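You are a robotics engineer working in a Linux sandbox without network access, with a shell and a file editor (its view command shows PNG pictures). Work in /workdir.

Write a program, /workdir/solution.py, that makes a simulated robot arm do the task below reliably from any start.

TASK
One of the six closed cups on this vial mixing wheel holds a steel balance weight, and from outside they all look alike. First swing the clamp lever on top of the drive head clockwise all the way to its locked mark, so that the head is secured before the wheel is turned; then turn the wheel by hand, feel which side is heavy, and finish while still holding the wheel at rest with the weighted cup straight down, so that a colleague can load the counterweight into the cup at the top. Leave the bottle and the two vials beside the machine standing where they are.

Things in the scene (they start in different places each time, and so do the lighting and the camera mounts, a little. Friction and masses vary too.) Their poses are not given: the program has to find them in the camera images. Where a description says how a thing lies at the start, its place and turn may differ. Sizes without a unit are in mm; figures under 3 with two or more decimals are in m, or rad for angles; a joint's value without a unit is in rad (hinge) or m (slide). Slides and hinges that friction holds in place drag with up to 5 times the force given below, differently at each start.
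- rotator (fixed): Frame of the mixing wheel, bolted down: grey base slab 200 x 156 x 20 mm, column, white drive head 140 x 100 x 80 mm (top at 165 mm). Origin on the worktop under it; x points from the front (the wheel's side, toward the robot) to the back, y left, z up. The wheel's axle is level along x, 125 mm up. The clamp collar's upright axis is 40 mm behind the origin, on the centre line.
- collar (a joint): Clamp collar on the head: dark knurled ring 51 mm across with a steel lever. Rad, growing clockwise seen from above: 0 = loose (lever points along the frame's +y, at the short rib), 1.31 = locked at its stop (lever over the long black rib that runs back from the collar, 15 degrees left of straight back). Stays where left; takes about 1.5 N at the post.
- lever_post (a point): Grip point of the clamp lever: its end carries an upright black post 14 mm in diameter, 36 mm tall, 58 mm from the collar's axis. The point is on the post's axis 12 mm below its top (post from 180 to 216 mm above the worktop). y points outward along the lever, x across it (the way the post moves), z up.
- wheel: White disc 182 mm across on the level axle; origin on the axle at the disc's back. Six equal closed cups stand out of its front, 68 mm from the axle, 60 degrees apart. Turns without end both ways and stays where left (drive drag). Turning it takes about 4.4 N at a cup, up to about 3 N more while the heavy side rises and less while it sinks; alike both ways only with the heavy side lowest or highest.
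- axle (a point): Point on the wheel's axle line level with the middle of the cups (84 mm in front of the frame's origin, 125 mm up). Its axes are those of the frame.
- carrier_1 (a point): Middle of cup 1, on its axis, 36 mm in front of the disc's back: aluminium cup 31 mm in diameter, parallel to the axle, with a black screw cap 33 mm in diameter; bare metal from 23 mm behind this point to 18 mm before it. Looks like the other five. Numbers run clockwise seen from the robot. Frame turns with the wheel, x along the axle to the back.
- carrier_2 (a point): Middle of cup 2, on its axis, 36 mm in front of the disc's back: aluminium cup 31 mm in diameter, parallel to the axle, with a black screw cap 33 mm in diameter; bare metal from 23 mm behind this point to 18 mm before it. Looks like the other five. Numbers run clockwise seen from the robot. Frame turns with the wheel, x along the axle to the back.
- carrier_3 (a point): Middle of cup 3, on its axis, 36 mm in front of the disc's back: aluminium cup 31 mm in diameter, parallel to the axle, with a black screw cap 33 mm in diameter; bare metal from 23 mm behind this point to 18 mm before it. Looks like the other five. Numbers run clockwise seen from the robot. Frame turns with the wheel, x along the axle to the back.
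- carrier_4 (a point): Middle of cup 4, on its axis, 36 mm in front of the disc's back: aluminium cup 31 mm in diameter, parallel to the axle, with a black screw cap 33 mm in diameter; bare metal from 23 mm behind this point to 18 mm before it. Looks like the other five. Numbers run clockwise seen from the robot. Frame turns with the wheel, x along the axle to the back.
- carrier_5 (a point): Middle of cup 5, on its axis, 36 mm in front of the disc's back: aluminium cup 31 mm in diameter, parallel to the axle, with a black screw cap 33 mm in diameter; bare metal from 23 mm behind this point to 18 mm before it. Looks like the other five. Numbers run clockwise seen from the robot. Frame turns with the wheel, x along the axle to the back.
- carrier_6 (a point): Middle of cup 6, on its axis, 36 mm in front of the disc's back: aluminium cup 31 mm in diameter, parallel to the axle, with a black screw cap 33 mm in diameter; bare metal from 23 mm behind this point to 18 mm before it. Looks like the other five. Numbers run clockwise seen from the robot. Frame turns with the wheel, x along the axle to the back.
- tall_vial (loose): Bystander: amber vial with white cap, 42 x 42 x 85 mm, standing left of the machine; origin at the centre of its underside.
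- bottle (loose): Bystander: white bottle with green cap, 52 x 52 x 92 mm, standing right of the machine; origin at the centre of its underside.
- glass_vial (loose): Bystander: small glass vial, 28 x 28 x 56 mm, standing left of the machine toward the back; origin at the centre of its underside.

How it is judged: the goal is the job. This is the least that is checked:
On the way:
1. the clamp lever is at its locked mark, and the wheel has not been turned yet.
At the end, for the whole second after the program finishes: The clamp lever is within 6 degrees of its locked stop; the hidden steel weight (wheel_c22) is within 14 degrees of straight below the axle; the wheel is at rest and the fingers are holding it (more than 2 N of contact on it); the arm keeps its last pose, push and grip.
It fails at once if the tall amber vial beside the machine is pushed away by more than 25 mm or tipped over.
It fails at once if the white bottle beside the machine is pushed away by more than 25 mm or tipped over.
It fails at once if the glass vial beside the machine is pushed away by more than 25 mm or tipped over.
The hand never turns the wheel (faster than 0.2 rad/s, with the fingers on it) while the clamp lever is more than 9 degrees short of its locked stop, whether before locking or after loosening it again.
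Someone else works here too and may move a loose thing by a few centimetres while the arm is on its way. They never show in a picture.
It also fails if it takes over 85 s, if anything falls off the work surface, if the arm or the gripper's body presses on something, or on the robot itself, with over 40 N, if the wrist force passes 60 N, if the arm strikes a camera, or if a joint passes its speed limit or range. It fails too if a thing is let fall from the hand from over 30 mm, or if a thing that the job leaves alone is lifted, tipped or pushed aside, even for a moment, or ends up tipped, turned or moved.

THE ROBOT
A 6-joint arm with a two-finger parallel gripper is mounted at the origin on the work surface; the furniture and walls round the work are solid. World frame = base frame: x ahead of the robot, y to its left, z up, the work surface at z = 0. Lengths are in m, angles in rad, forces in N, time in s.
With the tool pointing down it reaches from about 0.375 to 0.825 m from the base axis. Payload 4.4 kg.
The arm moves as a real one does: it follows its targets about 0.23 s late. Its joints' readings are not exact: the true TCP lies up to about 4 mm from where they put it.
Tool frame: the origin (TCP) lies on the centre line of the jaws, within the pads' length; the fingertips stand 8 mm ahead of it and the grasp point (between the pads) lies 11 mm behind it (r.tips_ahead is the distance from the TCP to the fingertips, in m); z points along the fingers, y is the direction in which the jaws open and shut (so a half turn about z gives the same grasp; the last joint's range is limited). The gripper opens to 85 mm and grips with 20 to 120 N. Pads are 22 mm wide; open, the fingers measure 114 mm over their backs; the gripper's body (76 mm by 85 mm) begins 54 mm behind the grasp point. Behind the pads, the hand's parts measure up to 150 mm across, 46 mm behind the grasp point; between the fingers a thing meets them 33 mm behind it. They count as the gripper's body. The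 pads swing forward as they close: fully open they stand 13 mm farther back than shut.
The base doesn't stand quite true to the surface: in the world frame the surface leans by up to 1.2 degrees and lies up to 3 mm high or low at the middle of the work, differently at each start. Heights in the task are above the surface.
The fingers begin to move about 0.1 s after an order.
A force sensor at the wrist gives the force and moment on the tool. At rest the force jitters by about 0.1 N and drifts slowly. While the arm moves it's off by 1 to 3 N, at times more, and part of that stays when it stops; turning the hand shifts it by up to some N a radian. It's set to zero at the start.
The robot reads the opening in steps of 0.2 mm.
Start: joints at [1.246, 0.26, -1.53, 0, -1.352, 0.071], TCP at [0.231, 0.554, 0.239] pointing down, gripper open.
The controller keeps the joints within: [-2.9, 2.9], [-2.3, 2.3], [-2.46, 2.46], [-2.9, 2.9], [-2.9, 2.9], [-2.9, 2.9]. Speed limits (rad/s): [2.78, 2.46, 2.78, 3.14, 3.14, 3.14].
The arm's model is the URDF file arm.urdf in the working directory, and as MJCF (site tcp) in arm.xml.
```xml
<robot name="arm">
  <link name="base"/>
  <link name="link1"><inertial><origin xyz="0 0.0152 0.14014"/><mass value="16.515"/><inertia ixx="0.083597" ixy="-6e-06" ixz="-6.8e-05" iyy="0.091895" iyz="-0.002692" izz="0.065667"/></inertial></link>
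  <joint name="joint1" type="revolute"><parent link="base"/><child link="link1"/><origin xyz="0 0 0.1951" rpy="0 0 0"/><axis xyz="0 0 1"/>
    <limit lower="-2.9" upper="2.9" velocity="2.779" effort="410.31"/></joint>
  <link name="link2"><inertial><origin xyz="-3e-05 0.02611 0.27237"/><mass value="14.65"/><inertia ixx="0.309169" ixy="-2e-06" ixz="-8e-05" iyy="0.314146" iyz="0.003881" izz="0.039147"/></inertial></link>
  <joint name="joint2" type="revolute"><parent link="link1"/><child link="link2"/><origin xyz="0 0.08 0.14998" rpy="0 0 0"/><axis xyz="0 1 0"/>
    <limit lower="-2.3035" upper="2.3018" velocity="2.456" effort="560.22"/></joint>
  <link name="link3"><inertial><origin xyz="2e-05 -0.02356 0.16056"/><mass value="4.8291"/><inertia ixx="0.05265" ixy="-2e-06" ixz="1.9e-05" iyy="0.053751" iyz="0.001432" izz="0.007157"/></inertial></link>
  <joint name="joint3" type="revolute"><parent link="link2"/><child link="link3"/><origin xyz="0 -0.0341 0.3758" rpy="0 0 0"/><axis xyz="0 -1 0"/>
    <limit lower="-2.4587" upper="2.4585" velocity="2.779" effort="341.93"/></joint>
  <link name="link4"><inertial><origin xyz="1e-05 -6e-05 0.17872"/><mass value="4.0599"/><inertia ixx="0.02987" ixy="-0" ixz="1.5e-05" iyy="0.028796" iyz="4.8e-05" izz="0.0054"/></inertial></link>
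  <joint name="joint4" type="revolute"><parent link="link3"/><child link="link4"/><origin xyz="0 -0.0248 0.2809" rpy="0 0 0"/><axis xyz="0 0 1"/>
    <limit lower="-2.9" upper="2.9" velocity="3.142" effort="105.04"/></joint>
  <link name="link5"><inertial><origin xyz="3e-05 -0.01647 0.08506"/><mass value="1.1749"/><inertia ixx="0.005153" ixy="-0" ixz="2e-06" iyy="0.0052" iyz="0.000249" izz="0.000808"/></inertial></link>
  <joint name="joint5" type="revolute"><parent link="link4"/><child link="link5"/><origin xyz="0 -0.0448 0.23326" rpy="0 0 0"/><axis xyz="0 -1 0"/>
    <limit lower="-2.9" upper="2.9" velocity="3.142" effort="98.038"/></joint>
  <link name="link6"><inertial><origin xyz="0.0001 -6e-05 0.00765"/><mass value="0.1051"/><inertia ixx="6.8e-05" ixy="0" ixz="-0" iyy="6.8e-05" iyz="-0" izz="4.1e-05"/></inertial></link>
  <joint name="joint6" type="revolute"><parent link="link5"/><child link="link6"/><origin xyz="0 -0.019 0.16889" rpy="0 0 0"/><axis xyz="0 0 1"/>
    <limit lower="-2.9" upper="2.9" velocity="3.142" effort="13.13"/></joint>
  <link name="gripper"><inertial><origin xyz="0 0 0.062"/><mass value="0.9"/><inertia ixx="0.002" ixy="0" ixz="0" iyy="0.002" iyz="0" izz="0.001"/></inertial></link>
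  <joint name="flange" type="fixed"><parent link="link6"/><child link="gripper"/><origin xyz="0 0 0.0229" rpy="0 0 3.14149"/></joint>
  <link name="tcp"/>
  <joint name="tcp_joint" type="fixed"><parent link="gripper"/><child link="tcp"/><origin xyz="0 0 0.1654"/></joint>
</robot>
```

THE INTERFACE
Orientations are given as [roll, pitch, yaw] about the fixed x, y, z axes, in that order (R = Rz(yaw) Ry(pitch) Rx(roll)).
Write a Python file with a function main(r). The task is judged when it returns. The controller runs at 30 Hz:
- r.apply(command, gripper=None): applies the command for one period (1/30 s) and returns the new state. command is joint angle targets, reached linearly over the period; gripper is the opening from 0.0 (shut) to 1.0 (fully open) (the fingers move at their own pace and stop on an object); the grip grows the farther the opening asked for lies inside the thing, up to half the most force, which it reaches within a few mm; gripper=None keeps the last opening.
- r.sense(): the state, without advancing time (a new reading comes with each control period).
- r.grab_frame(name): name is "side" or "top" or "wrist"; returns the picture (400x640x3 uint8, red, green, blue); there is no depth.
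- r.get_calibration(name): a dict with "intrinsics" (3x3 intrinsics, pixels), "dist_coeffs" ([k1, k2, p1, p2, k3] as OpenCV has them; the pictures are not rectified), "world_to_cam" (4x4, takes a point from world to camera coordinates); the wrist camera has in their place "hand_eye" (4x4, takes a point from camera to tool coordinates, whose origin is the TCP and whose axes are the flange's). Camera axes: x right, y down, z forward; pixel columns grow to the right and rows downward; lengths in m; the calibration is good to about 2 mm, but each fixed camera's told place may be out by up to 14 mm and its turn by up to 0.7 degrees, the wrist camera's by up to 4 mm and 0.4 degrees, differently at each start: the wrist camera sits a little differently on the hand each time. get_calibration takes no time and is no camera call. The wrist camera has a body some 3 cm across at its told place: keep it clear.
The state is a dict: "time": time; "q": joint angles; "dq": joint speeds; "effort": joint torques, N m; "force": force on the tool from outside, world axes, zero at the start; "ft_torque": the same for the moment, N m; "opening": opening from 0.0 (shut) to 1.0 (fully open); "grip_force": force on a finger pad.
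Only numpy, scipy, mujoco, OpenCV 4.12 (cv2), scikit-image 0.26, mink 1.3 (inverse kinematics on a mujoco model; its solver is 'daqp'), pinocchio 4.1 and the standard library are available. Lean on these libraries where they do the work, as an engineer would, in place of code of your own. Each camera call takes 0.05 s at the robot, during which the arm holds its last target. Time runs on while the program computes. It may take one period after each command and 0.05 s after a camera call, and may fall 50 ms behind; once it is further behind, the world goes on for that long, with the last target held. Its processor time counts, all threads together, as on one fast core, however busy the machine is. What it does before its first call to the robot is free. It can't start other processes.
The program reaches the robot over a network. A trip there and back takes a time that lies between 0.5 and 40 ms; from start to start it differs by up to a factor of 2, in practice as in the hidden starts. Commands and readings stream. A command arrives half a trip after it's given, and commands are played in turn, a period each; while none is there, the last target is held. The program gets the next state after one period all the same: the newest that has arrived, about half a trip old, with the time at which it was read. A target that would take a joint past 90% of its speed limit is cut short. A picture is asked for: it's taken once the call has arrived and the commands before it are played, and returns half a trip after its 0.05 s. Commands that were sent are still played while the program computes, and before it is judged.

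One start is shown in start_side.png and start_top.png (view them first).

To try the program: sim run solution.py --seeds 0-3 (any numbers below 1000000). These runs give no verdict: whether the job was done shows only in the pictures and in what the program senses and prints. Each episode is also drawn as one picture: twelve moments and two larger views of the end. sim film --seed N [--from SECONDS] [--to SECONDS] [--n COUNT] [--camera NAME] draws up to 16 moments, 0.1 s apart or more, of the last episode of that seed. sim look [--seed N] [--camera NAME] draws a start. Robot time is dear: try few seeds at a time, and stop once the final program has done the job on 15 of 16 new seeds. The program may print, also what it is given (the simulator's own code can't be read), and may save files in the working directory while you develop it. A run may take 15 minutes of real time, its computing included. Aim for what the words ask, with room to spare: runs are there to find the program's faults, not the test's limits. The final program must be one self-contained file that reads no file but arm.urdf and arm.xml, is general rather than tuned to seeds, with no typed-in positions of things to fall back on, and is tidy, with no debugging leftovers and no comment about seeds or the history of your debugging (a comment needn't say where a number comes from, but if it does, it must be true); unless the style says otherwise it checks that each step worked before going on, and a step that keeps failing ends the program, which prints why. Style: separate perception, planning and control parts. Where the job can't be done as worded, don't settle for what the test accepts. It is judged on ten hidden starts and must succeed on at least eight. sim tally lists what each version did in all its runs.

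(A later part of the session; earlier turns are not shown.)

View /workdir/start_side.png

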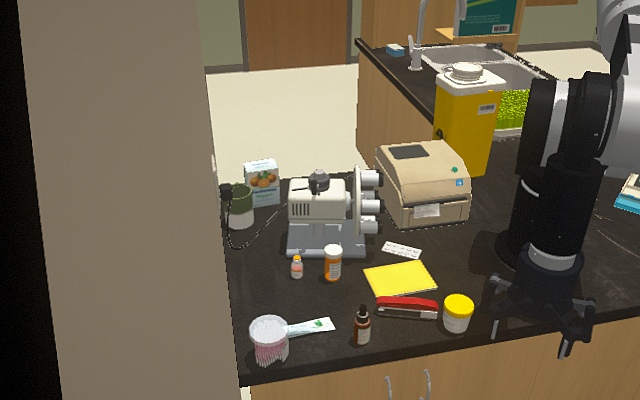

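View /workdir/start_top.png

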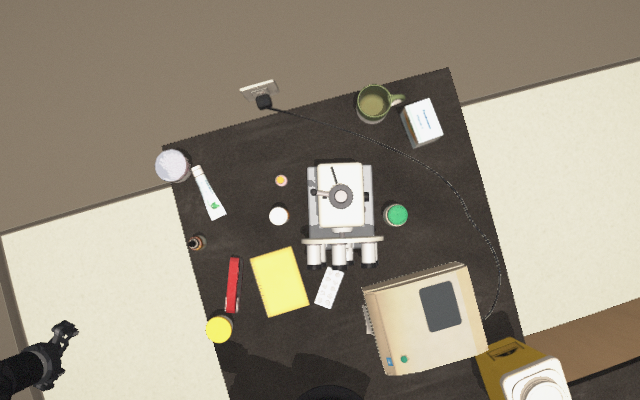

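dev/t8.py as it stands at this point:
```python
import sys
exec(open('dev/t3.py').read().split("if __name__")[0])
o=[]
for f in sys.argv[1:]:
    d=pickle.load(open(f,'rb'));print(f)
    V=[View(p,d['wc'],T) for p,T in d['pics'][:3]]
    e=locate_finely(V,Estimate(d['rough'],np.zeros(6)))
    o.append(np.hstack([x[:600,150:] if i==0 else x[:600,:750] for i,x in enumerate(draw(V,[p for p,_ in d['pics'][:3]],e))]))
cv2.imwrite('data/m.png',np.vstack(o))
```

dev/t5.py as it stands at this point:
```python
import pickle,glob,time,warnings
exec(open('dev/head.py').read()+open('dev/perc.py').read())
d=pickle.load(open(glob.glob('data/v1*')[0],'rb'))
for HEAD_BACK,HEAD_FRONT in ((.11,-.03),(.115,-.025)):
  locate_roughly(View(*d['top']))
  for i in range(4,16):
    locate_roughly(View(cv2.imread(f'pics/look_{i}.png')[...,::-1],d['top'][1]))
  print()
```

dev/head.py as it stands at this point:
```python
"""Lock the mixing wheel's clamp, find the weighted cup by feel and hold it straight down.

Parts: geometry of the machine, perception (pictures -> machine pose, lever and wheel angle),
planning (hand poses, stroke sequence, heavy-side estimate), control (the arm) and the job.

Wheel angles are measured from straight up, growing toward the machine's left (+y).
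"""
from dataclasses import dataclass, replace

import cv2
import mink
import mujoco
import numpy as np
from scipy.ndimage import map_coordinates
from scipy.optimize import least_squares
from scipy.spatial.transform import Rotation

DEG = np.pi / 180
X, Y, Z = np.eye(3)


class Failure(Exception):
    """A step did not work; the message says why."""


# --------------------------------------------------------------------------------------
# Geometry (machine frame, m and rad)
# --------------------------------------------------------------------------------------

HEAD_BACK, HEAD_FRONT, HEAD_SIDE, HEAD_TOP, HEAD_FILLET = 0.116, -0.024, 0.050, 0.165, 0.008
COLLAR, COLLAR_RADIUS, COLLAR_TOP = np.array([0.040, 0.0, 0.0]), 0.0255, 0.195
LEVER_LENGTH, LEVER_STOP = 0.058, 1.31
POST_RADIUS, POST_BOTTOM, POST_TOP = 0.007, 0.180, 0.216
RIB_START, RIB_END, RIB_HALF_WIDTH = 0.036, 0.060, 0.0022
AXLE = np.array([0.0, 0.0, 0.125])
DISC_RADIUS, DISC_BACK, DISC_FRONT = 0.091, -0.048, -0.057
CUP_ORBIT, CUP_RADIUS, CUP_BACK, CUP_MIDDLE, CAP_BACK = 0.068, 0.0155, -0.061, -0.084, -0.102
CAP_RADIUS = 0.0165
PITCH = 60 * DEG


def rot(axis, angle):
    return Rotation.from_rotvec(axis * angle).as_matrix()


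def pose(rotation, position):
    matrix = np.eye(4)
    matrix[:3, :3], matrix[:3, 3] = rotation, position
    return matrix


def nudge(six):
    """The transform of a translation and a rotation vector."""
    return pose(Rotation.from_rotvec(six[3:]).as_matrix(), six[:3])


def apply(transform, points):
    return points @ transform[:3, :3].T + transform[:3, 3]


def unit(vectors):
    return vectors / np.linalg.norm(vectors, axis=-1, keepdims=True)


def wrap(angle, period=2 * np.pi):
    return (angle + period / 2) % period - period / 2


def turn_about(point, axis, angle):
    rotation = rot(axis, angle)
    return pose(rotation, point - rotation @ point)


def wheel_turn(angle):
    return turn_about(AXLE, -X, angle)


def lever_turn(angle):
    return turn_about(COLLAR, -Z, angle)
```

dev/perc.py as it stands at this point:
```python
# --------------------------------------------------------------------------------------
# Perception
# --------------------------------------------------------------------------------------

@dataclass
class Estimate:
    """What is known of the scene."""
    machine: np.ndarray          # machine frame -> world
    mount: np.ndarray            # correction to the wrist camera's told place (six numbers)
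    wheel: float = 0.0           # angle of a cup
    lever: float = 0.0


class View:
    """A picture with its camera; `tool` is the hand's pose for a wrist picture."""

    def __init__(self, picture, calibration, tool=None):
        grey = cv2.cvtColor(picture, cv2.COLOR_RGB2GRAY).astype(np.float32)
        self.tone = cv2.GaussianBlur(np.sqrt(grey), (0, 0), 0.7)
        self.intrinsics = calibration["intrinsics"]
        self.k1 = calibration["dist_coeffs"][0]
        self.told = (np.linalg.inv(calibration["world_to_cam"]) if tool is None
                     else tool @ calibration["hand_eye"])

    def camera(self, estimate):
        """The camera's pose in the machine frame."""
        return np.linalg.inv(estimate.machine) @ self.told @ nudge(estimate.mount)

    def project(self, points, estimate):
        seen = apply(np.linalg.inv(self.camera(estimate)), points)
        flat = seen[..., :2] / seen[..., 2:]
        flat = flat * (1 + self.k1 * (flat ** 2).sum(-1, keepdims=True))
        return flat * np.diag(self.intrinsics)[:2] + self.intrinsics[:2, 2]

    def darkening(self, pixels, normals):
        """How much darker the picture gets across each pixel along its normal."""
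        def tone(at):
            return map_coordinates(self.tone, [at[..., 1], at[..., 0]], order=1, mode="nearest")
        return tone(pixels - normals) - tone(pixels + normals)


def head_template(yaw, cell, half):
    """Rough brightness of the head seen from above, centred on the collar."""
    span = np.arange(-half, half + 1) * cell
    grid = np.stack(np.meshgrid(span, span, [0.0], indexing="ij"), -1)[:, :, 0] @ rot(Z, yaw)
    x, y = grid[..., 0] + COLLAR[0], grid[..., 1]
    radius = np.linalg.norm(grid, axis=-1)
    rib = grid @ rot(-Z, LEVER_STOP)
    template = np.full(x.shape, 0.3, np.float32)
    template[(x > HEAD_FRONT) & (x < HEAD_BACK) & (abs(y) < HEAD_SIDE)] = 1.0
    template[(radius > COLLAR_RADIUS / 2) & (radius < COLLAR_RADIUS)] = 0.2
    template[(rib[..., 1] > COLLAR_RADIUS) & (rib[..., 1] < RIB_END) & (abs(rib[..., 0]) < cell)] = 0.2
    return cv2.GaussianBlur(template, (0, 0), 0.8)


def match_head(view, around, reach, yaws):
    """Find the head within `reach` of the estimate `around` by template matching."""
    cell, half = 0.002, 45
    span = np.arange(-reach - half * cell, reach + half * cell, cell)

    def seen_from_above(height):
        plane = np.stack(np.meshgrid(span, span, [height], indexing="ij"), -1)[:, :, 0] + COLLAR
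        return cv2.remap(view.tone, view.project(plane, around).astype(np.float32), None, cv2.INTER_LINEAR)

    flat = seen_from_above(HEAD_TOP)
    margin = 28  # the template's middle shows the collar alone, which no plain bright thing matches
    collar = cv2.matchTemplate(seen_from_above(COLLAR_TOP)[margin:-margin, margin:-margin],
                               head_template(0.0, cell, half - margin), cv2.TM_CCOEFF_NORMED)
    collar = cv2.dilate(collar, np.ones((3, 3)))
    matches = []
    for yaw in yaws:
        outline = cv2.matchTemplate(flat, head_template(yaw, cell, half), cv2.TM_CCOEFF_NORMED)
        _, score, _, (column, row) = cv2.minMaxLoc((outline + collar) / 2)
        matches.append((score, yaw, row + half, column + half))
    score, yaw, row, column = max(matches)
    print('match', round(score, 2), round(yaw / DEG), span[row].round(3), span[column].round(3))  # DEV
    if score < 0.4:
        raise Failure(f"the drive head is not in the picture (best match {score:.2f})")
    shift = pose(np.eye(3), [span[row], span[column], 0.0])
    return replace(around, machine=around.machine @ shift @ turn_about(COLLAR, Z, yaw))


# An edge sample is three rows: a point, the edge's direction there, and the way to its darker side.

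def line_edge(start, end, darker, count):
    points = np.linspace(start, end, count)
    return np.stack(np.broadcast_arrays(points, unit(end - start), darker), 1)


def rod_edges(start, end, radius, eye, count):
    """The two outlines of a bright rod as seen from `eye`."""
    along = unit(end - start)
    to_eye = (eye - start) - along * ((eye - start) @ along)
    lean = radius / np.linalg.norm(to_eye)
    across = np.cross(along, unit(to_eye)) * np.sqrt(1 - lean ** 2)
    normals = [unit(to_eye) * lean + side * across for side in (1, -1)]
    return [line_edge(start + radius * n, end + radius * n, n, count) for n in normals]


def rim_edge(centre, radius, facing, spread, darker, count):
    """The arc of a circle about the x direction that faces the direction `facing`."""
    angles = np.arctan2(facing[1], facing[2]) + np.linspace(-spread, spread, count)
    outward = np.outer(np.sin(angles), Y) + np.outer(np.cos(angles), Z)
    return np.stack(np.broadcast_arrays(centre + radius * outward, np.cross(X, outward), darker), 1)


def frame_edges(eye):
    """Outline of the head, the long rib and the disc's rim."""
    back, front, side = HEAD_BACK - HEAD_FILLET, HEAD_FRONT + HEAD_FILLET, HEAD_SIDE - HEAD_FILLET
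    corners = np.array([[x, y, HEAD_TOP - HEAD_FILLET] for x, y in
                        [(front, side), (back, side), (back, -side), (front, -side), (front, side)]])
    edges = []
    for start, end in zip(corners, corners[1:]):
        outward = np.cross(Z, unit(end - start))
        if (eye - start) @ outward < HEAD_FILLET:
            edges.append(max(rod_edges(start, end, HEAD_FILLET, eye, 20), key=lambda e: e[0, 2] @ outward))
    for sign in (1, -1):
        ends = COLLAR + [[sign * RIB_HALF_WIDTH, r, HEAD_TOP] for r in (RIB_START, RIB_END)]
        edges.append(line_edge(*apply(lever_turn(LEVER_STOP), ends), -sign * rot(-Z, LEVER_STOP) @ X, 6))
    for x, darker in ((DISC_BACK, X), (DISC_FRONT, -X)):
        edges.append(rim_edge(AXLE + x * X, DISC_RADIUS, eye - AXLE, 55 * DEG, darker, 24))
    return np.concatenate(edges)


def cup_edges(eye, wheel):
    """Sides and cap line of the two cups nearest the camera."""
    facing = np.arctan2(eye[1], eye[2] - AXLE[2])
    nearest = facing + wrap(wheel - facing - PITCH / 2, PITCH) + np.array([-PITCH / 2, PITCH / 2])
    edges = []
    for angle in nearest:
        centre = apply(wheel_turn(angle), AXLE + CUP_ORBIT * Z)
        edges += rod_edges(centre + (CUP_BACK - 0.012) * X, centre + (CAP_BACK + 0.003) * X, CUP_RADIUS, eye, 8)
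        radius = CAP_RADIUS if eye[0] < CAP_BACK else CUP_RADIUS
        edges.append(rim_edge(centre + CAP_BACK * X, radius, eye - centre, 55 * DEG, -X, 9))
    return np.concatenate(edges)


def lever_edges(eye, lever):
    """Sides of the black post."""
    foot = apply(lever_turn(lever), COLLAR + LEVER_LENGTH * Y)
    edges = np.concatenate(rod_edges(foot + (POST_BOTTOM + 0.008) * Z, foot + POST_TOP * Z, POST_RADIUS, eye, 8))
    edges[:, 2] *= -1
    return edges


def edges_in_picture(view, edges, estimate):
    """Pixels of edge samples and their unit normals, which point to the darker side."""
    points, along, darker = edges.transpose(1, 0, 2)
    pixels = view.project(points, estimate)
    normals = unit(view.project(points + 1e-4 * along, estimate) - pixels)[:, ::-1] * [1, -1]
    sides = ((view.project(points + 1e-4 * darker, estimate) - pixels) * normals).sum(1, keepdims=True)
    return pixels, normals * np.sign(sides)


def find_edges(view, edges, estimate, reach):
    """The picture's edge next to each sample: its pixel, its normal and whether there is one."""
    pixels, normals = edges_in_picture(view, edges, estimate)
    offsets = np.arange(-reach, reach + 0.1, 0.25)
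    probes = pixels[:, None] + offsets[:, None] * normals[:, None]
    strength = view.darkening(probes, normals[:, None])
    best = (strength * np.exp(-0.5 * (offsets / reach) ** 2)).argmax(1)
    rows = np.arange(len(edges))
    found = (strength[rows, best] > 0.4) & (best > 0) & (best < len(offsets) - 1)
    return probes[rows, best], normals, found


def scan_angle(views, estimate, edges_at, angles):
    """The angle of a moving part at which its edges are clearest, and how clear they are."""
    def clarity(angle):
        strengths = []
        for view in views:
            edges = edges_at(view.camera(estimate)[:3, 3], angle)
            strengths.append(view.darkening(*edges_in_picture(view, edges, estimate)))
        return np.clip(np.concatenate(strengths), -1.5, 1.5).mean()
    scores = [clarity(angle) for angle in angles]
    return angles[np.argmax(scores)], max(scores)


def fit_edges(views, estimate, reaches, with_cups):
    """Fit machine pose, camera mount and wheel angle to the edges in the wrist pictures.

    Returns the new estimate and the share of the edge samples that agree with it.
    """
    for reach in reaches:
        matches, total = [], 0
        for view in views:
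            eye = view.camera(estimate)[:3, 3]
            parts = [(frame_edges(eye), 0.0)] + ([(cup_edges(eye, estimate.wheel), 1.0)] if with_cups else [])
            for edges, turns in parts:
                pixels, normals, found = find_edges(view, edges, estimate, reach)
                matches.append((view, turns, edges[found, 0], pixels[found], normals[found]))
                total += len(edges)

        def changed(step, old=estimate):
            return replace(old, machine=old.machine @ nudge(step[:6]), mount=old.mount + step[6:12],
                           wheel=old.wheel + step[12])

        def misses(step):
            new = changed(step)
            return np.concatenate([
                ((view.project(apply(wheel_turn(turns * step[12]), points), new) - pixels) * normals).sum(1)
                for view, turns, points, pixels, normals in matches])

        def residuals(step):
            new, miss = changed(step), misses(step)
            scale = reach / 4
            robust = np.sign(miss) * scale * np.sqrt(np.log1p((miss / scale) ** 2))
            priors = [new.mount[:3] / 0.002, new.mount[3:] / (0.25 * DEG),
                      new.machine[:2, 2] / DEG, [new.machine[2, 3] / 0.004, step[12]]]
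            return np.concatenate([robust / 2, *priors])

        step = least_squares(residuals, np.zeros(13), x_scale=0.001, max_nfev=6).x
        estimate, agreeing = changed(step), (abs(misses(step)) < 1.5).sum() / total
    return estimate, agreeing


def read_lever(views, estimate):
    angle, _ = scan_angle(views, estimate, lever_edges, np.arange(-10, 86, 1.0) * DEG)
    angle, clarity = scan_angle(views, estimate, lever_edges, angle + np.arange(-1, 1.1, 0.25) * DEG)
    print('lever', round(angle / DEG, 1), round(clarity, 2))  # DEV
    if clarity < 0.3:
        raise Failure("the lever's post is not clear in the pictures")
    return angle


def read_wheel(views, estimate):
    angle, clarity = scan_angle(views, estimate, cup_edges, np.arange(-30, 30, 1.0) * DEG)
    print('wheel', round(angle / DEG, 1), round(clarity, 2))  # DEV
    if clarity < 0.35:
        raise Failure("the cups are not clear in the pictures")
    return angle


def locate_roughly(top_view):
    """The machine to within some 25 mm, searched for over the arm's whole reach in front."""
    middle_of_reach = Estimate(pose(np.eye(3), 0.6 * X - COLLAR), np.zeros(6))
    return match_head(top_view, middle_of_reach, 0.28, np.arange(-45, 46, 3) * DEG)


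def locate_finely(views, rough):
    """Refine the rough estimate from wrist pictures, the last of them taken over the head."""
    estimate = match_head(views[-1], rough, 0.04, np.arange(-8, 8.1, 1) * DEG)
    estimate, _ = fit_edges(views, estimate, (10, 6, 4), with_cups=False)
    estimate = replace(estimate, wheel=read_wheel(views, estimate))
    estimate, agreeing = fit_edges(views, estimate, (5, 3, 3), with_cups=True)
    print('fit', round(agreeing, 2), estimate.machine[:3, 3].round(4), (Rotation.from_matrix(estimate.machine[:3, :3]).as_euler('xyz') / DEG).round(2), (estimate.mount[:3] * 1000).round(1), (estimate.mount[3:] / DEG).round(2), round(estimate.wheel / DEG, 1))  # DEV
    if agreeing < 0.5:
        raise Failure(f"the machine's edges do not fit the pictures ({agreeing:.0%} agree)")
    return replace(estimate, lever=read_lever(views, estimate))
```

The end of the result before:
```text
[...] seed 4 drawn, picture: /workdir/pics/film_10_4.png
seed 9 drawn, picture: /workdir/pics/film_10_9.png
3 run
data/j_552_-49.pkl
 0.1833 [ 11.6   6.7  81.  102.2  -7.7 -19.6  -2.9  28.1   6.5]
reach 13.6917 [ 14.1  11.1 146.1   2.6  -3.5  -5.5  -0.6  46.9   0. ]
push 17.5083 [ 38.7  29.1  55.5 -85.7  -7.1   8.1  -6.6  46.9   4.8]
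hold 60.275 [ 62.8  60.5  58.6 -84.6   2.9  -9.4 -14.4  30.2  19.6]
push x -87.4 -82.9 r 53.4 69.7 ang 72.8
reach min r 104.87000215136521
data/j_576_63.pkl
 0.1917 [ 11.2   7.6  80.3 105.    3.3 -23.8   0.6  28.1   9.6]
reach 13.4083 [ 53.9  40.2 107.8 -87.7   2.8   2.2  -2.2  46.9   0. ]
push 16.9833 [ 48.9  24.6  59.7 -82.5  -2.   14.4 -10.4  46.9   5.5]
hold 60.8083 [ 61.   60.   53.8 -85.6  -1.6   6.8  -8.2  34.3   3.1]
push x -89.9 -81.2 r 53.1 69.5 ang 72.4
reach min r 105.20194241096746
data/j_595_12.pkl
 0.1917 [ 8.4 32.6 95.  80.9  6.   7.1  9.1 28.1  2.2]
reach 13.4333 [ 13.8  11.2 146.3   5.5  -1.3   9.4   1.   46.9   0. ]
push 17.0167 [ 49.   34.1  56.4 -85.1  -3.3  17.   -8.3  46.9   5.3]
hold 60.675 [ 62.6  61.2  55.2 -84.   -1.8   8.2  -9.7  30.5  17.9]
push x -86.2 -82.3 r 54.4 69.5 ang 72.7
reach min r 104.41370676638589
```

```bash
cd /workdir; grep -n -i 'dev\b\|seed\|pickle' solution.py; python -m pyflakes solution.py 2>/dev/null; sed -n '/^# Planning/,$p' solution.py
```

```bash
cd /workdir; sim run solution.py --seeds 100-107
```

```text
# Planning
# --------------------------------------------------------------------------------------

FULL_OPENING = 0.085
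GRASP_BEHIND_TCP = 0.011
DOWN = np.diag([1.0, -1.0, -1.0])     # fingers down, jaws across the machine, camera to the back

# Post and cups are pushed by one pad while they stand loosely between the jaws: a firm grip would
# turn every error of the path into side forces that drown the weight's pull.
POST_OPENING, CUP_OPENING = 0.028, 0.047
POST_SLACK = POST_OPENING / 2 - POST_RADIUS
CUP_SLACK = CUP_OPENING / 2 - CUP_RADIUS
CUP_CLEARANCE = 0.050                 # lift at which the fingertips pass over the cups
LEVER_CLEARANCE = 0.045
LOOK_HEIGHT = 0.27


def look_pose(machine, x, y, yaw):
    return machine @ pose(rot(Z, yaw) @ DOWN, [x, y, LOOK_HEIGHT])


def survey_poses(machine):
    """Views with the hand turned two ways, which shows the error of the camera's mount."""
    return [look_pose(machine, -0.06, 0.0, 0.0),
            look_pose(machine, -0.08, 0.02, -90 * DEG),
            look_pose(machine, 0.01, 0.03, -90 * DEG)]


def lever_pose(machine, angle, lead=0.0, lift=0.0):
    """The hand round the post at lever angle `angle`, `lead` ahead of centred on it.

    The camera faces inward and the wrist leans inward, away from the wall behind the machine.
    The hand turns with the lever as far as the last joint allows.
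    """
    base = np.linalg.inv(machine)[:3, 3]
    bearing = np.arctan2(-base[1], COLLAR[0] + LEVER_LENGTH - base[0])
    swing = min(LEVER_STOP, 60 * DEG - bearing)
    hand = rot(Z, -90 * DEG - swing * angle / LEVER_STOP) @ DOWN @ rot(Y, -15 * DEG)
    post = apply(lever_turn(angle), COLLAR + LEVER_LENGTH * Y + POST_TOP * Z)
    return machine @ pose(hand, post + hand @ [0.0, -lead, GRASP_BEHIND_TCP] + lift * Z)


def cup_pose(machine, angle, lead=0.0, lift=0.0):
    """The hand round the cup at wheel angle `angle`, `lead` ahead of centred on it.

    It leans away from the wall behind the machine, except close in, where the elbow cannot fold so far.
    """
    hand = DOWN @ rot(Y, np.interp(np.linalg.norm(machine[:2, 3]), [0.46, 0.60], [-4 * DEG, 10 * DEG]))
    grasp = AXLE + (CUP_MIDDLE - 0.002) * X + lead * Y + (CUP_ORBIT + lift) * Z
    return machine @ wheel_turn(angle) @ pose(hand, grasp + GRASP_BEHIND_TCP * hand[:, 2])


def stroke_effort(machine, readings):
    """Mean turning force at the cup over the middle of a stroke from the top to the left."""
    to_machine = np.linalg.inv(machine)
    efforts = []
    for tool, force in readings:
        _, y, z = apply(to_machine, tool[:3, 3]) - AXLE
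        angle = np.arctan2(y, z) - np.arcsin(CUP_SLACK / np.hypot(y, z))
        if abs(angle - PITCH / 2) < 24 * DEG:
            _, along, outward = -(to_machine[:3, :3] @ force) @ rot(-X, angle)
            # The pad's friction acts on the cup's trailing side and so turns the wheel as well.
            efforts.append(along + outward * CUP_RADIUS / CUP_ORBIT)
    return np.mean(efforts)


def heavy_side(efforts):
    """From the efforts of successive strokes: further strokes to bring the weight down, or None if unsure.

    All strokes share one path, so the drag and the force sensor's errors add the same to each.
    What differs is the weight's pull, a sine of its angle.
    """
    still_to_turn = (len(efforts) - 0.5 - np.arange(len(efforts))) * PITCH
    basis = np.stack([np.ones(len(efforts)), np.sin(still_to_turn), -np.cos(still_to_turn)], 1)
    fit = np.linalg.lstsq(basis, efforts, rcond=None)[0]
    scatter = np.linalg.norm(basis @ fit - efforts) / np.sqrt(len(efforts) - 3)
    pull, angle = np.hypot(fit[1], fit[2]), np.arctan2(fit[2], fit[1])
    off_cup = wrap(angle, PITCH)
    print(f"weight pulls {pull:.1f} N (scatter {scatter:.2f} N), "
          f"now at {angle / DEG:.0f} deg, {abs(off_cup) / DEG:.0f} deg from a cup")
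    if pull < max(0.7, 3 * scatter) or abs(off_cup) > 18 * DEG:
        return None
    return (round((np.pi - angle) / PITCH) + 2) % 6 - 2


# --------------------------------------------------------------------------------------
# Control
# --------------------------------------------------------------------------------------

PERIOD = 1 / 30
SETTLE = 0.45                         # about twice the arm's lag
FORCE_LIMIT = 50.0


def ease(u):
    return u * u * (3 - 2 * u)


class Arm:
    """Cartesian motion of the hand, with the wrist force watched."""

    def __init__(self, robot):
        self.model = mujoco.MjModel.from_xml_path("arm.xml")
        self.configuration = mink.Configuration(self.model)
        self.task = mink.FrameTask("tcp", "site", position_cost=1.0, orientation_cost=0.3)
        self.limits = [mink.ConfigurationLimit(self.model)]
        self.robot = robot
        self.state = robot.sense()
        self.joints = self.state["q"].copy()
        self.target = self.tool_at(self.joints)
        self.opening = FULL_OPENING

    def tool_at(self, joints):
        self.configuration.update(joints)
        return self.configuration.get_transform_frame_to_world("tcp", "site").as_matrix()

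    def tool(self):
        return self.tool_at(self.state["q"])

    def solve(self, target):
        self.configuration.update(self.joints)
        self.task.set_target(mink.SE3.from_matrix(target))
        for _ in range(3):
            step = mink.solve_ik(self.configuration, [self.task], 1.0, "daqp", 1e-6, limits=self.limits)
            self.configuration.integrate_inplace(step, 1.0)
        if np.linalg.norm(self.task.compute_error(self.configuration)[:3]) > 0.003:
            raise Failure(f"the hand cannot reach {target[:3, 3].round(3)}")
        return self.configuration.q.copy()

    def step(self, target):
        """Command one period; returns the hand's measured pose and the force on it."""
        self.joints, self.target = self.solve(target), target
        self.state = self.robot.apply(self.joints, self.opening / FULL_OPENING)
        if np.linalg.norm(self.state["force"]) > FORCE_LIMIT:
            self.robot.apply(self.state["q"])
            raise Failure("the hand met an unexpected resistance")
        return self.tool(), self.state["force"]

    def follow(self, path, start, end, duration):
        """Follow path(s) from s = start to s = end, from rest to rest; returns the readings."""
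        count = max(1, round(duration / PERIOD))
        return [self.step(path(start + (end - start) * ease(i / count))) for i in range(1, count + 1)]

    def wait(self, duration):
        return [self.step(self.target) for _ in range(round(duration / PERIOD))]

    def move(self, goal, speed=0.25, turn_rate=1.1):
        """Move in a straight line at the given mean speeds."""
        start = self.target
        shift = goal[:3, 3] - start[:3, 3]
        turn = Rotation.from_matrix(goal[:3, :3] @ start[:3, :3].T).as_rotvec()
        duration = max(0.3, np.linalg.norm(shift) / speed, np.linalg.norm(turn) / turn_rate)
        self.follow(lambda s: pose(rot(turn, s) @ start[:3, :3], start[:3, 3] + s * shift), 0.0, 1.0, duration)

    def look(self):
        self.wait(SETTLE)
        picture = self.robot.grab_frame("wrist")
        tool = self.tool_at((self.state["q"] + self.robot.sense()["q"]) / 2)
        return View(picture, self.robot.get_calibration("wrist"), tool)

    def grip_gently(self, width):
        """Close on a thing of the given width, slowly at the end, until both pads press on it."""
        self.opening = width + 0.003
        self.wait(SETTLE)
        while self.state["grip_force"] < 10.0 and self.opening > width - 0.005:
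            self.opening -= 0.003 * PERIOD
            self.step(self.target)
        self.wait(SETTLE)


# --------------------------------------------------------------------------------------
# The job
# --------------------------------------------------------------------------------------

def survey(robot, arm):
    rough = locate_roughly(View(robot.grab_frame("top"), robot.get_calibration("top")))
    for shift in (0.0, -0.015):
        views = []
        for goal in survey_poses(rough.machine @ pose(np.eye(3), shift * X)):
            arm.move(goal, speed=0.3)
            views.append(arm.look())
        try:
            return locate_finely(views, rough)
        except Failure as failure:
            print(f"survey: {failure}")
    raise Failure("the machine could not be located")


def swing_lever(arm, machine, angle):
    """Push the post round from `angle`, slowly at the end, until the stop is felt."""
    def pushing(at):
        return lever_pose(machine, at, lead=POST_SLACK)

    arm.opening = POST_OPENING
    arm.move(lever_pose(machine, angle, lift=LEVER_CLEARANCE))
    arm.move(lever_pose(machine, angle), speed=0.05)
    arm.move(pushing(angle))
    creep_from = LEVER_STOP - 9 * DEG
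    if angle < creep_from:
        arm.follow(pushing, angle, creep_from, 1.8)
        angle = creep_from

    forward = machine[:3, :3] @ rot(-Z, LEVER_STOP) @ X
    pushes = []
    while angle < LEVER_STOP + 8 * DEG:
        angle += 6 * DEG * PERIOD
        pushes.append(-arm.step(pushing(angle))[1] @ forward)
        if len(pushes) > 20 and pushes[-1] > np.median(pushes[10:20]) + 5.0:
            break

    angle = min(angle, LEVER_STOP)
    arm.move(lever_pose(machine, angle))
    arm.move(lever_pose(machine, angle, lift=LEVER_CLEARANCE), speed=0.08)


def lock_clamp(arm, estimate):
    angle = estimate.lever
    for _ in range(3):
        swing_lever(arm, estimate.machine, angle)
        arm.move(survey_poses(estimate.machine)[-1])
        angle = read_lever([arm.look()], estimate)
        print(f"lever seen at {angle / DEG:.1f} deg, its stop is at {LEVER_STOP / DEG:.1f} deg")
        if angle > LEVER_STOP - 3 * DEG:
            return
    raise Failure("the clamp lever does not reach its locked mark")


class WheelTurner:
    """Turns the wheel in strokes between the top and the next cup's place to the left."""

    def __init__(self, arm, estimate):
        self.arm, self.estimate, self.machine = arm, estimate, estimate.machine
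        self.angle = None                # where the hand is round a cup

    def cup_seen_near(self, expected, tolerance):
        error = wrap(read_wheel([self.arm.look()], self.estimate) - expected, PITCH)
        if abs(error) > tolerance:
            raise Failure(f"the wheel stands {error / DEG:.0f} deg from where it should")
        return expected + error

    def reach_cup(self, angle):
        """Lift off the last cup, swing over to the one at `angle` and lower the jaws round it."""
        def above(at):
            return cup_pose(self.machine, at, lift=CUP_CLEARANCE)

        self.arm.opening = CUP_OPENING
        if self.angle is None:
            self.arm.move(look_pose(self.machine, CUP_MIDDLE, 0.0, 0.0))
            self.arm.move(above(0.0))
            self.arm.follow(above, 0.0, angle, 1.2 * np.sqrt(angle / PITCH))
        else:
            self.arm.move(above(self.angle), speed=0.1)
            self.arm.follow(above, self.angle, angle, 1.2)
        self.angle = self.cup_seen_near(angle, 12 * DEG)
        self.arm.move(cup_pose(self.machine, self.angle), speed=0.075)

    def push_to(self, angle):
        """Push the cup to `angle` and centre the jaws on it; returns the readings of the push."""
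        def pushing(at):
            return cup_pose(self.machine, at, lead=np.copysign(CUP_SLACK, angle - self.angle))

        self.arm.move(pushing(self.angle))
        readings = self.arm.follow(pushing, self.angle, angle, 1.7 * np.sqrt(abs(angle - self.angle) / PITCH))
        self.arm.move(cup_pose(self.machine, angle))
        self.angle = angle
        return readings

    def stroke(self, start, end):
        if self.angle != start:
            self.reach_cup(start)
        return self.push_to(end)

    def feel_weight(self):
        """Turn the wheel once round, further if in doubt; returns the strokes still needed."""
        self.stroke(self.estimate.wheel % PITCH, PITCH)
        efforts = []
        while len(efforts) < 8:
            efforts.append(stroke_effort(self.machine, self.stroke(0.0, PITCH)))
            if len(efforts) >= 6:
                print("stroke efforts (N):", np.round(efforts, 1))
                strokes = heavy_side(np.array(efforts))
                if strokes is not None:
                    return strokes
        raise Failure("no heavy side can be felt for sure")

    def advance(self, strokes):
        for _ in range(abs(strokes)):
            self.stroke(*((0.0, PITCH) if strokes > 0 else (PITCH, 0.0)))

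    def hold(self):
        """Grip the cup left of the top one, which leaves the top one free for loading."""
        if self.angle != PITCH:
            self.reach_cup(PITCH)
            self.arm.move(cup_pose(self.machine, PITCH))
        self.arm.grip_gently(2 * CUP_RADIUS)
        width, grip = self.arm.state["opening"] * FULL_OPENING, self.arm.state["grip_force"]
        if abs(width - 2 * CUP_RADIUS) > 0.003 or grip < 5.0:
            raise Failure(f"the cup is not held (jaws {width * 1000:.1f} mm, grip {grip:.0f} N)")
        error = self.cup_seen_near(0.0, 8 * DEG)
        print(f"holding with {grip:.0f} N, weighted cup {abs(error) / DEG:.0f} deg from straight down")


def main(r):
    arm = Arm(r)
    try:
        estimate = survey(r, arm)
        lock_clamp(arm, estimate)
        turner = WheelTurner(arm, estimate)
        turner.advance(turner.feel_weight())
        turner.hold()
    except Failure as failure:
        print(f"stopped: {failure}")
```

```text
seed 100: ran (70.18 s, 0.46 s of it while the program computed)
  peaks (forces smoothed over 0.04 s; joint_speed as a share of its limit): {'wrist_N': 16.6, 'joint_speed': 0.52}
  printed:
    lever seen at 75.0 deg, its stop is at 75.1 deg
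    stroke efforts (N): [2.2 0.7 2.1 5.7 7.4 5.6]
    weight pulls 3.4 N (scatter 0.15 N), now at -0 deg, 0 deg from a cup
    holding with 19 N, weighted cup 1 deg from straight down
seed 101: ran (65.62 s, 0.47 s of it while the program computed)
  peaks (forces smoothed over 0.04 s; joint_speed as a share of its limit): {'wrist_N': 19.85, 'joint_speed': 0.52}
  printed:
    lever seen at 75.2 deg, its stop is at 75.1 deg
    stroke efforts (N): [7.2 4.  2.  3.9 7.  9. ]
    weight pulls 3.4 N (scatter 0.16 N), now at -62 deg, 2 deg from a cup
    holding with 20 N, weighted cup 1 deg from straight down
seed 102: ran (64.78 s, 0.47 s of it while the program computed)
  peaks (forces smoothed over 0.04 s; joint_speed as a share of its limit): {'wrist_N': 19.59, 'joint_speed': 0.52}
  printed:
    lever seen at 75.5 deg, its stop is at 75.1 deg
    stroke efforts (N): [1.  2.9 6.  7.6 6.  2.4]
    weight pulls 3.3 N (scatter 0.14 N), now at 62 deg, 2 deg from a cup
    holding with 20 N, weighted cup 1 deg from straight down
seed 103: ran (59.39 s, 0.47 s of it while the program computed)
  peaks (forces smoothed over 0.04 s; joint_speed as a share of its limit): {'wrist_N': 17.97, 'joint_speed': 0.53}
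  printed:
    lever seen at 74.8 deg, its stop is at 75.1 deg
    stroke efforts (N): [3.7 6.8 8.1 6.8 4.1 2.1]
    weight pulls 3.0 N (scatter 0.18 N), now at 118 deg, 2 deg from a cup
    holding with 19 N, weighted cup 1 deg from straight down
seed 104: ran (64.57 s, 0.47 s of it while the program computed)
  peaks (forces smoothed over 0.04 s; joint_speed as a share of its limit): {'wrist_N': 16.43, 'joint_speed': 0.52}
  printed:
    lever seen at 75.5 deg, its stop is at 75.1 deg
    stroke efforts (N): [8.  4.1 3.  4.1 7.  8.8]
    weight pulls 3.1 N (scatter 0.38 N), now at -65 deg, 5 deg from a cup
    holding with 18 N, weighted cup 1 deg from straight down
seed 105: ran (59.28 s, 0.49 s of it while the program computed)
  peaks (forces smoothed over 0.04 s; joint_speed as a share of its limit): {'wrist_N': 15.9, 'joint_speed': 0.52}
  printed:
    lever seen at 74.8 deg, its stop is at 75.1 deg
    stroke efforts (N): [2.8 6.3 8.  6.6 2.9 1.4]
    weight pulls 3.4 N (scatter 0.16 N), now at 118 deg, 2 deg from a cup
    holding with 19 N, weighted cup 0 deg from straight down
seed 106: stopped at 16.93 s: the force at the wrist passed 60 N (16.93 s, 0.47 s of it while the program computed)
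  peaks (forces smoothed over 0.04 s; joint_speed as a share of its limit): {'wrist_N': 60.89, 'joint_speed': 0.52}
  printed:
    lever seen at 0.2 deg, its stop is at 75.1 deg
    stopped: the hand met an unexpected resistance
seed 107: ran (59.88 s, 0.48 s of it while the program computed)
  peaks (forces smoothed over 0.04 s; joint_speed as a share of its limit): {'wrist_N': 17.21, 'joint_speed': 0.53}
  printed:
    lever seen at 75.0 deg, its stop is at 75.1 deg
    stroke efforts (N): [3.3 5.9 7.8 6.1 3.2 1.3]
    weight pulls 3.1 N (scatter 0.26 N), now at 119 deg, 1 deg from a cup
    holding with 20 N, weighted cup 0 deg from straight down
seed 100 drawn, picture: /workdir/pics/film_18_100.png
seed 101 drawn, picture: /workdir/pics/film_18_101.png
seed 102 drawn, picture: /workdir/pics/film_18_102.png
seed 103 drawn, picture: /workdir/pics/film_18_103.png
seed 104 drawn, picture: /workdir/pics/film_18_104.png
seed 105 drawn, picture: /workdir/pics/film_18_105.png
seed 106 drawn, picture: /workdir/pics/film_18_106.png
seed 107 drawn, picture: /workdir/pics/film_18_107.png
8 run
```

```bash
cd /workdir; rm data/j_*; sim run dev/run.py --seeds 106; python dev/t8.py data/j_*; python -c "
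import cv2,numpy as np,pickle,glob
P=pickle.load(open(glob.glob('data/j_*')[0],'rb'))['pics'];m=cv2.imread('data/m.png')
b=cv2.resize(P[3][0][...,::-1],None,fx=2,fy=2,interpolation=cv2.INTER_CUBIC)
cv2.imwrite('data/m.png',np.vstack([m,np.pad(b,((0,0),(0,m.shape[1]-b.shape[1]),(0,0)))]))"
```

View /workdir/data/m.png

```text
seed 106: stopped at 16.93 s: the force at the wrist passed 60 N (16.93 s, 0.47 s of it while the program computed)
  peaks (forces smoothed over 0.04 s; joint_speed as a share of its limit): {'wrist_N': 60.89, 'joint_speed': 0.52}
  printed:
    match 0.86 -3 0.002 -0.018
    match 0.74 2 0.0 0.006
    wheel -30.0 0.78
    fit 0.78 [ 0.5644 -0.0098  0.0011] [ 0.28 -0.48 -0.89] [-0.7  0.2  0.4] [-0.01  0.05 -0.05] -29.2
    lever 19.8 1.03
    stop 78.5 3.7
    lever 0.2 0.71
    lever seen at 0.2 deg, its stop is at 75.1 deg
    stopped: the hand met an unexpected resistance
seed 106 drawn, picture: /workdir/pics/film_19_106.png
1 run
data/j_562_-15.pkl
match 0.74 2 0.0 0.006
wheel -30.0 0.78
fit 0.78 [ 0.5644 -0.0098  0.0011] [ 0.28 -0.48 -0.89] [-0.7  0.2  0.4] [-0.01  0.05 -0.05] -29.2
lever 19.8 1.03
```

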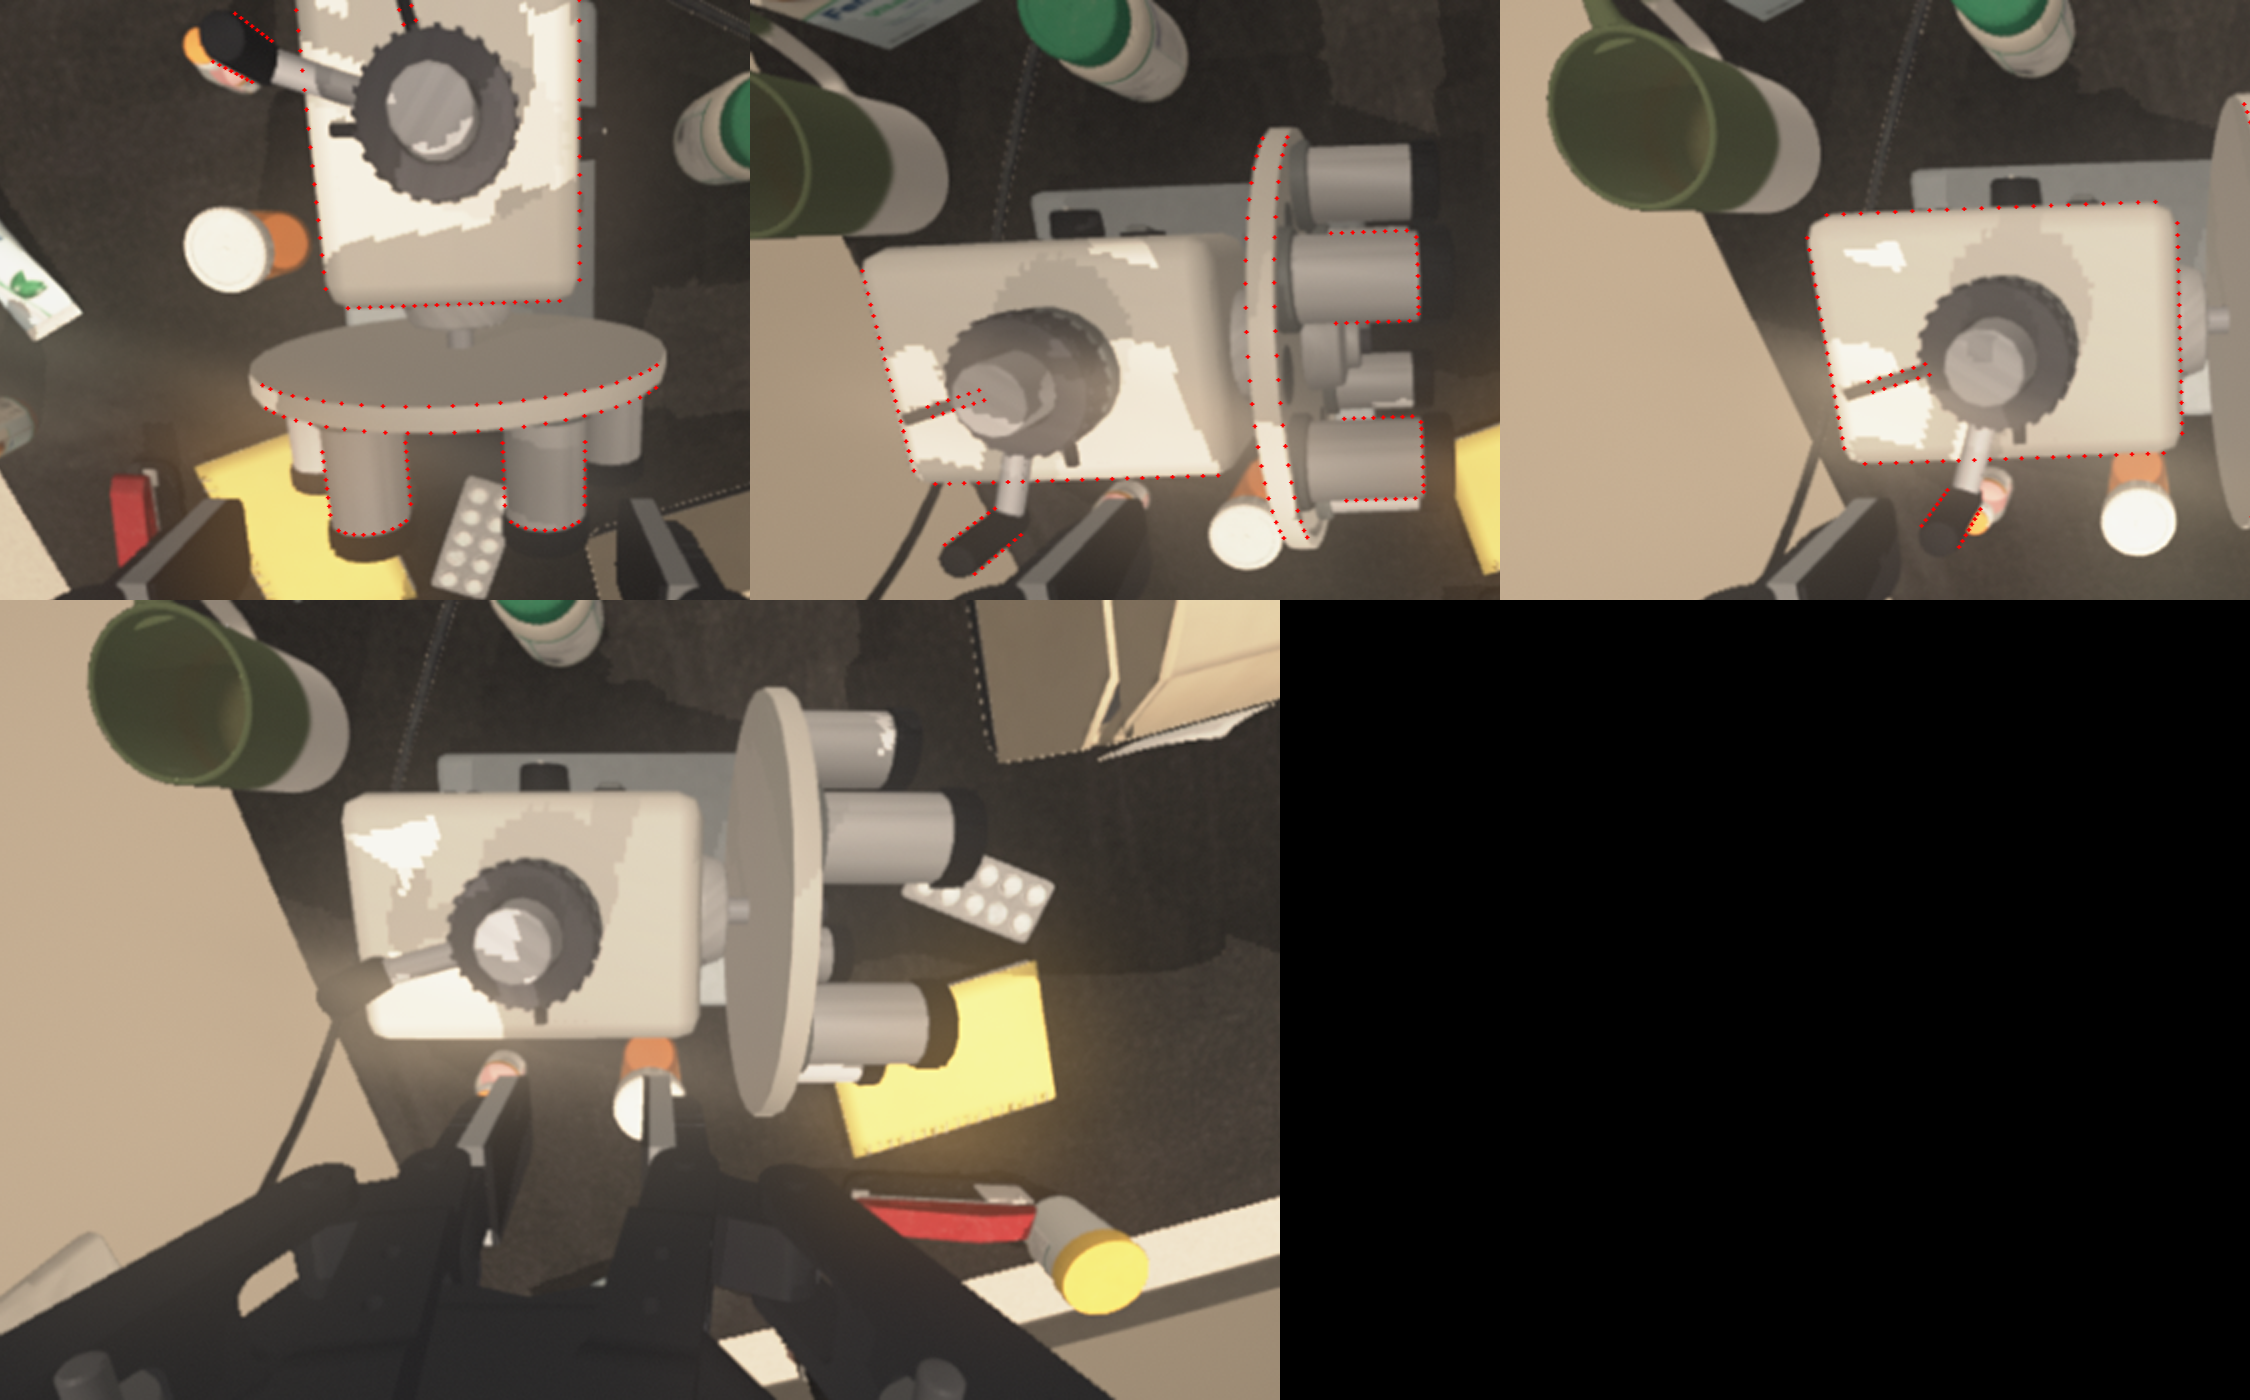

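```bash
cd /workdir; python - <<'E'
def sub(f,*pairs):
    s=open(f).read()
    for a,b in pairs:
        assert a in s,a
        s=s.replace(a,b)
    open(f,'w').write(s)
sub('dev/head.py',("LEVER_LENGTH, LEVER_STOP = 0.058, 1.31","LEVER_LENGTH, LEVER_STOP, BAR_HEIGHT, BAR_RADIUS = 0.058, 1.31, 0.183, 0.0045"))
s=open('dev/perc.py').read()
a=s.index("def lever_edges");b=s.index("def edges_in_picture")
s=s[:a]+'''def lever_edges(eye, lever):
    """Sides of the black post and of the steel bar, which is darker than the head below it."""
    def on_lever(radius, height):
        return apply(lever_turn(lever), COLLAR + radius * Y + height * Z)

    post = rod_edges(on_lever(LEVER_LENGTH, POST_BOTTOM + 0.008), on_lever(LEVER_LENGTH, POST_TOP),
                     POST_RADIUS, eye, 8)
    bar = rod_edges(on_lever(0.032, BAR_HEIGHT), on_lever(0.044, BAR_HEIGHT), BAR_RADIUS, eye, 5)
    edges = np.concatenate(post + bar)
    edges[:, 2] *= -1
    return edges


'''+s[b:]
s=s.replace("np.clip(np.concatenate(strengths), -1.5, 1.5)","np.clip(np.concatenate(strengths), -1.0, 1.0)")
open('dev/perc.py','w').write(s)
E
cp data/j_562_-15.pkl data/keep_106.pkl
cat > dev/t10.py <<'E'
import pickle,glob
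exec(open('dev/head.py').read()+''.join(l for l in open('dev/perc.py') if '# DEV' not in l))
np.set_printoptions(linewidth=200,precision=2,suppress=True)
C=[]
for f in ['data/keep_106.pkl','data/r_596_27.pkl','data/r_606_-53.pkl']:
    d=pickle.load(open(f,'rb'));V=[View(p,d['wc'],T) for p,T in d['pics'][:4]]
    e=locate_finely(V[:3],Estimate(d['M'],np.zeros(6)));C+=[(V[:3],e,e.lever),(V[3:],e,LEVER_STOP)]
for BAR_RADIUS in (.004,.0045,.005,.0055):
  o=[]
  for BAR_HEIGHT in np.arange(.176,.192,.002):
    o.append(np.mean([scan_angle(V,e,lambda ey,l:lever_edges(ey,l)[16:],a+np.array([-.5,0,.5])*DEG)[1] for V,e,a in C]))
  print(BAR_RADIUS,np.array(o))
BAR_RADIUS,BAR_HEIGHT=.005,.184
for V,e,a in C:
    g=np.arange(-10,86)*DEG;b,s=scan_angle(V,e,lever_edges,g);b2,s2=scan_angle(V,e,lever_edges,g[abs(g-b)>5*DEG]);print(round(b/DEG),round(s,2),'| next',round(b2/DEG),round(s2,2))
E
python dev/t10.py
```

```text
0.004 [0.16 0.14 0.14 0.13 0.12 0.12 0.1  0.04 0.03]
0.0045 [0.26 0.3  0.32 0.36 0.42 0.42 0.37 0.25 0.19]
0.005 [0.4  0.43 0.46 0.54 0.56 0.58 0.55 0.45 0.31]
0.0055 [0.44 0.47 0.56 0.57 0.58 0.59 0.54 0.44 0.3 ]
20 0.55 | next 82 0.27
75 0.67 | next 0 0.37
7 0.56 | next -4 0.22
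75 0.91 | next 2 0.37
12 0.51 | next 0 0.3
75 0.97 | next 0 0.39
```

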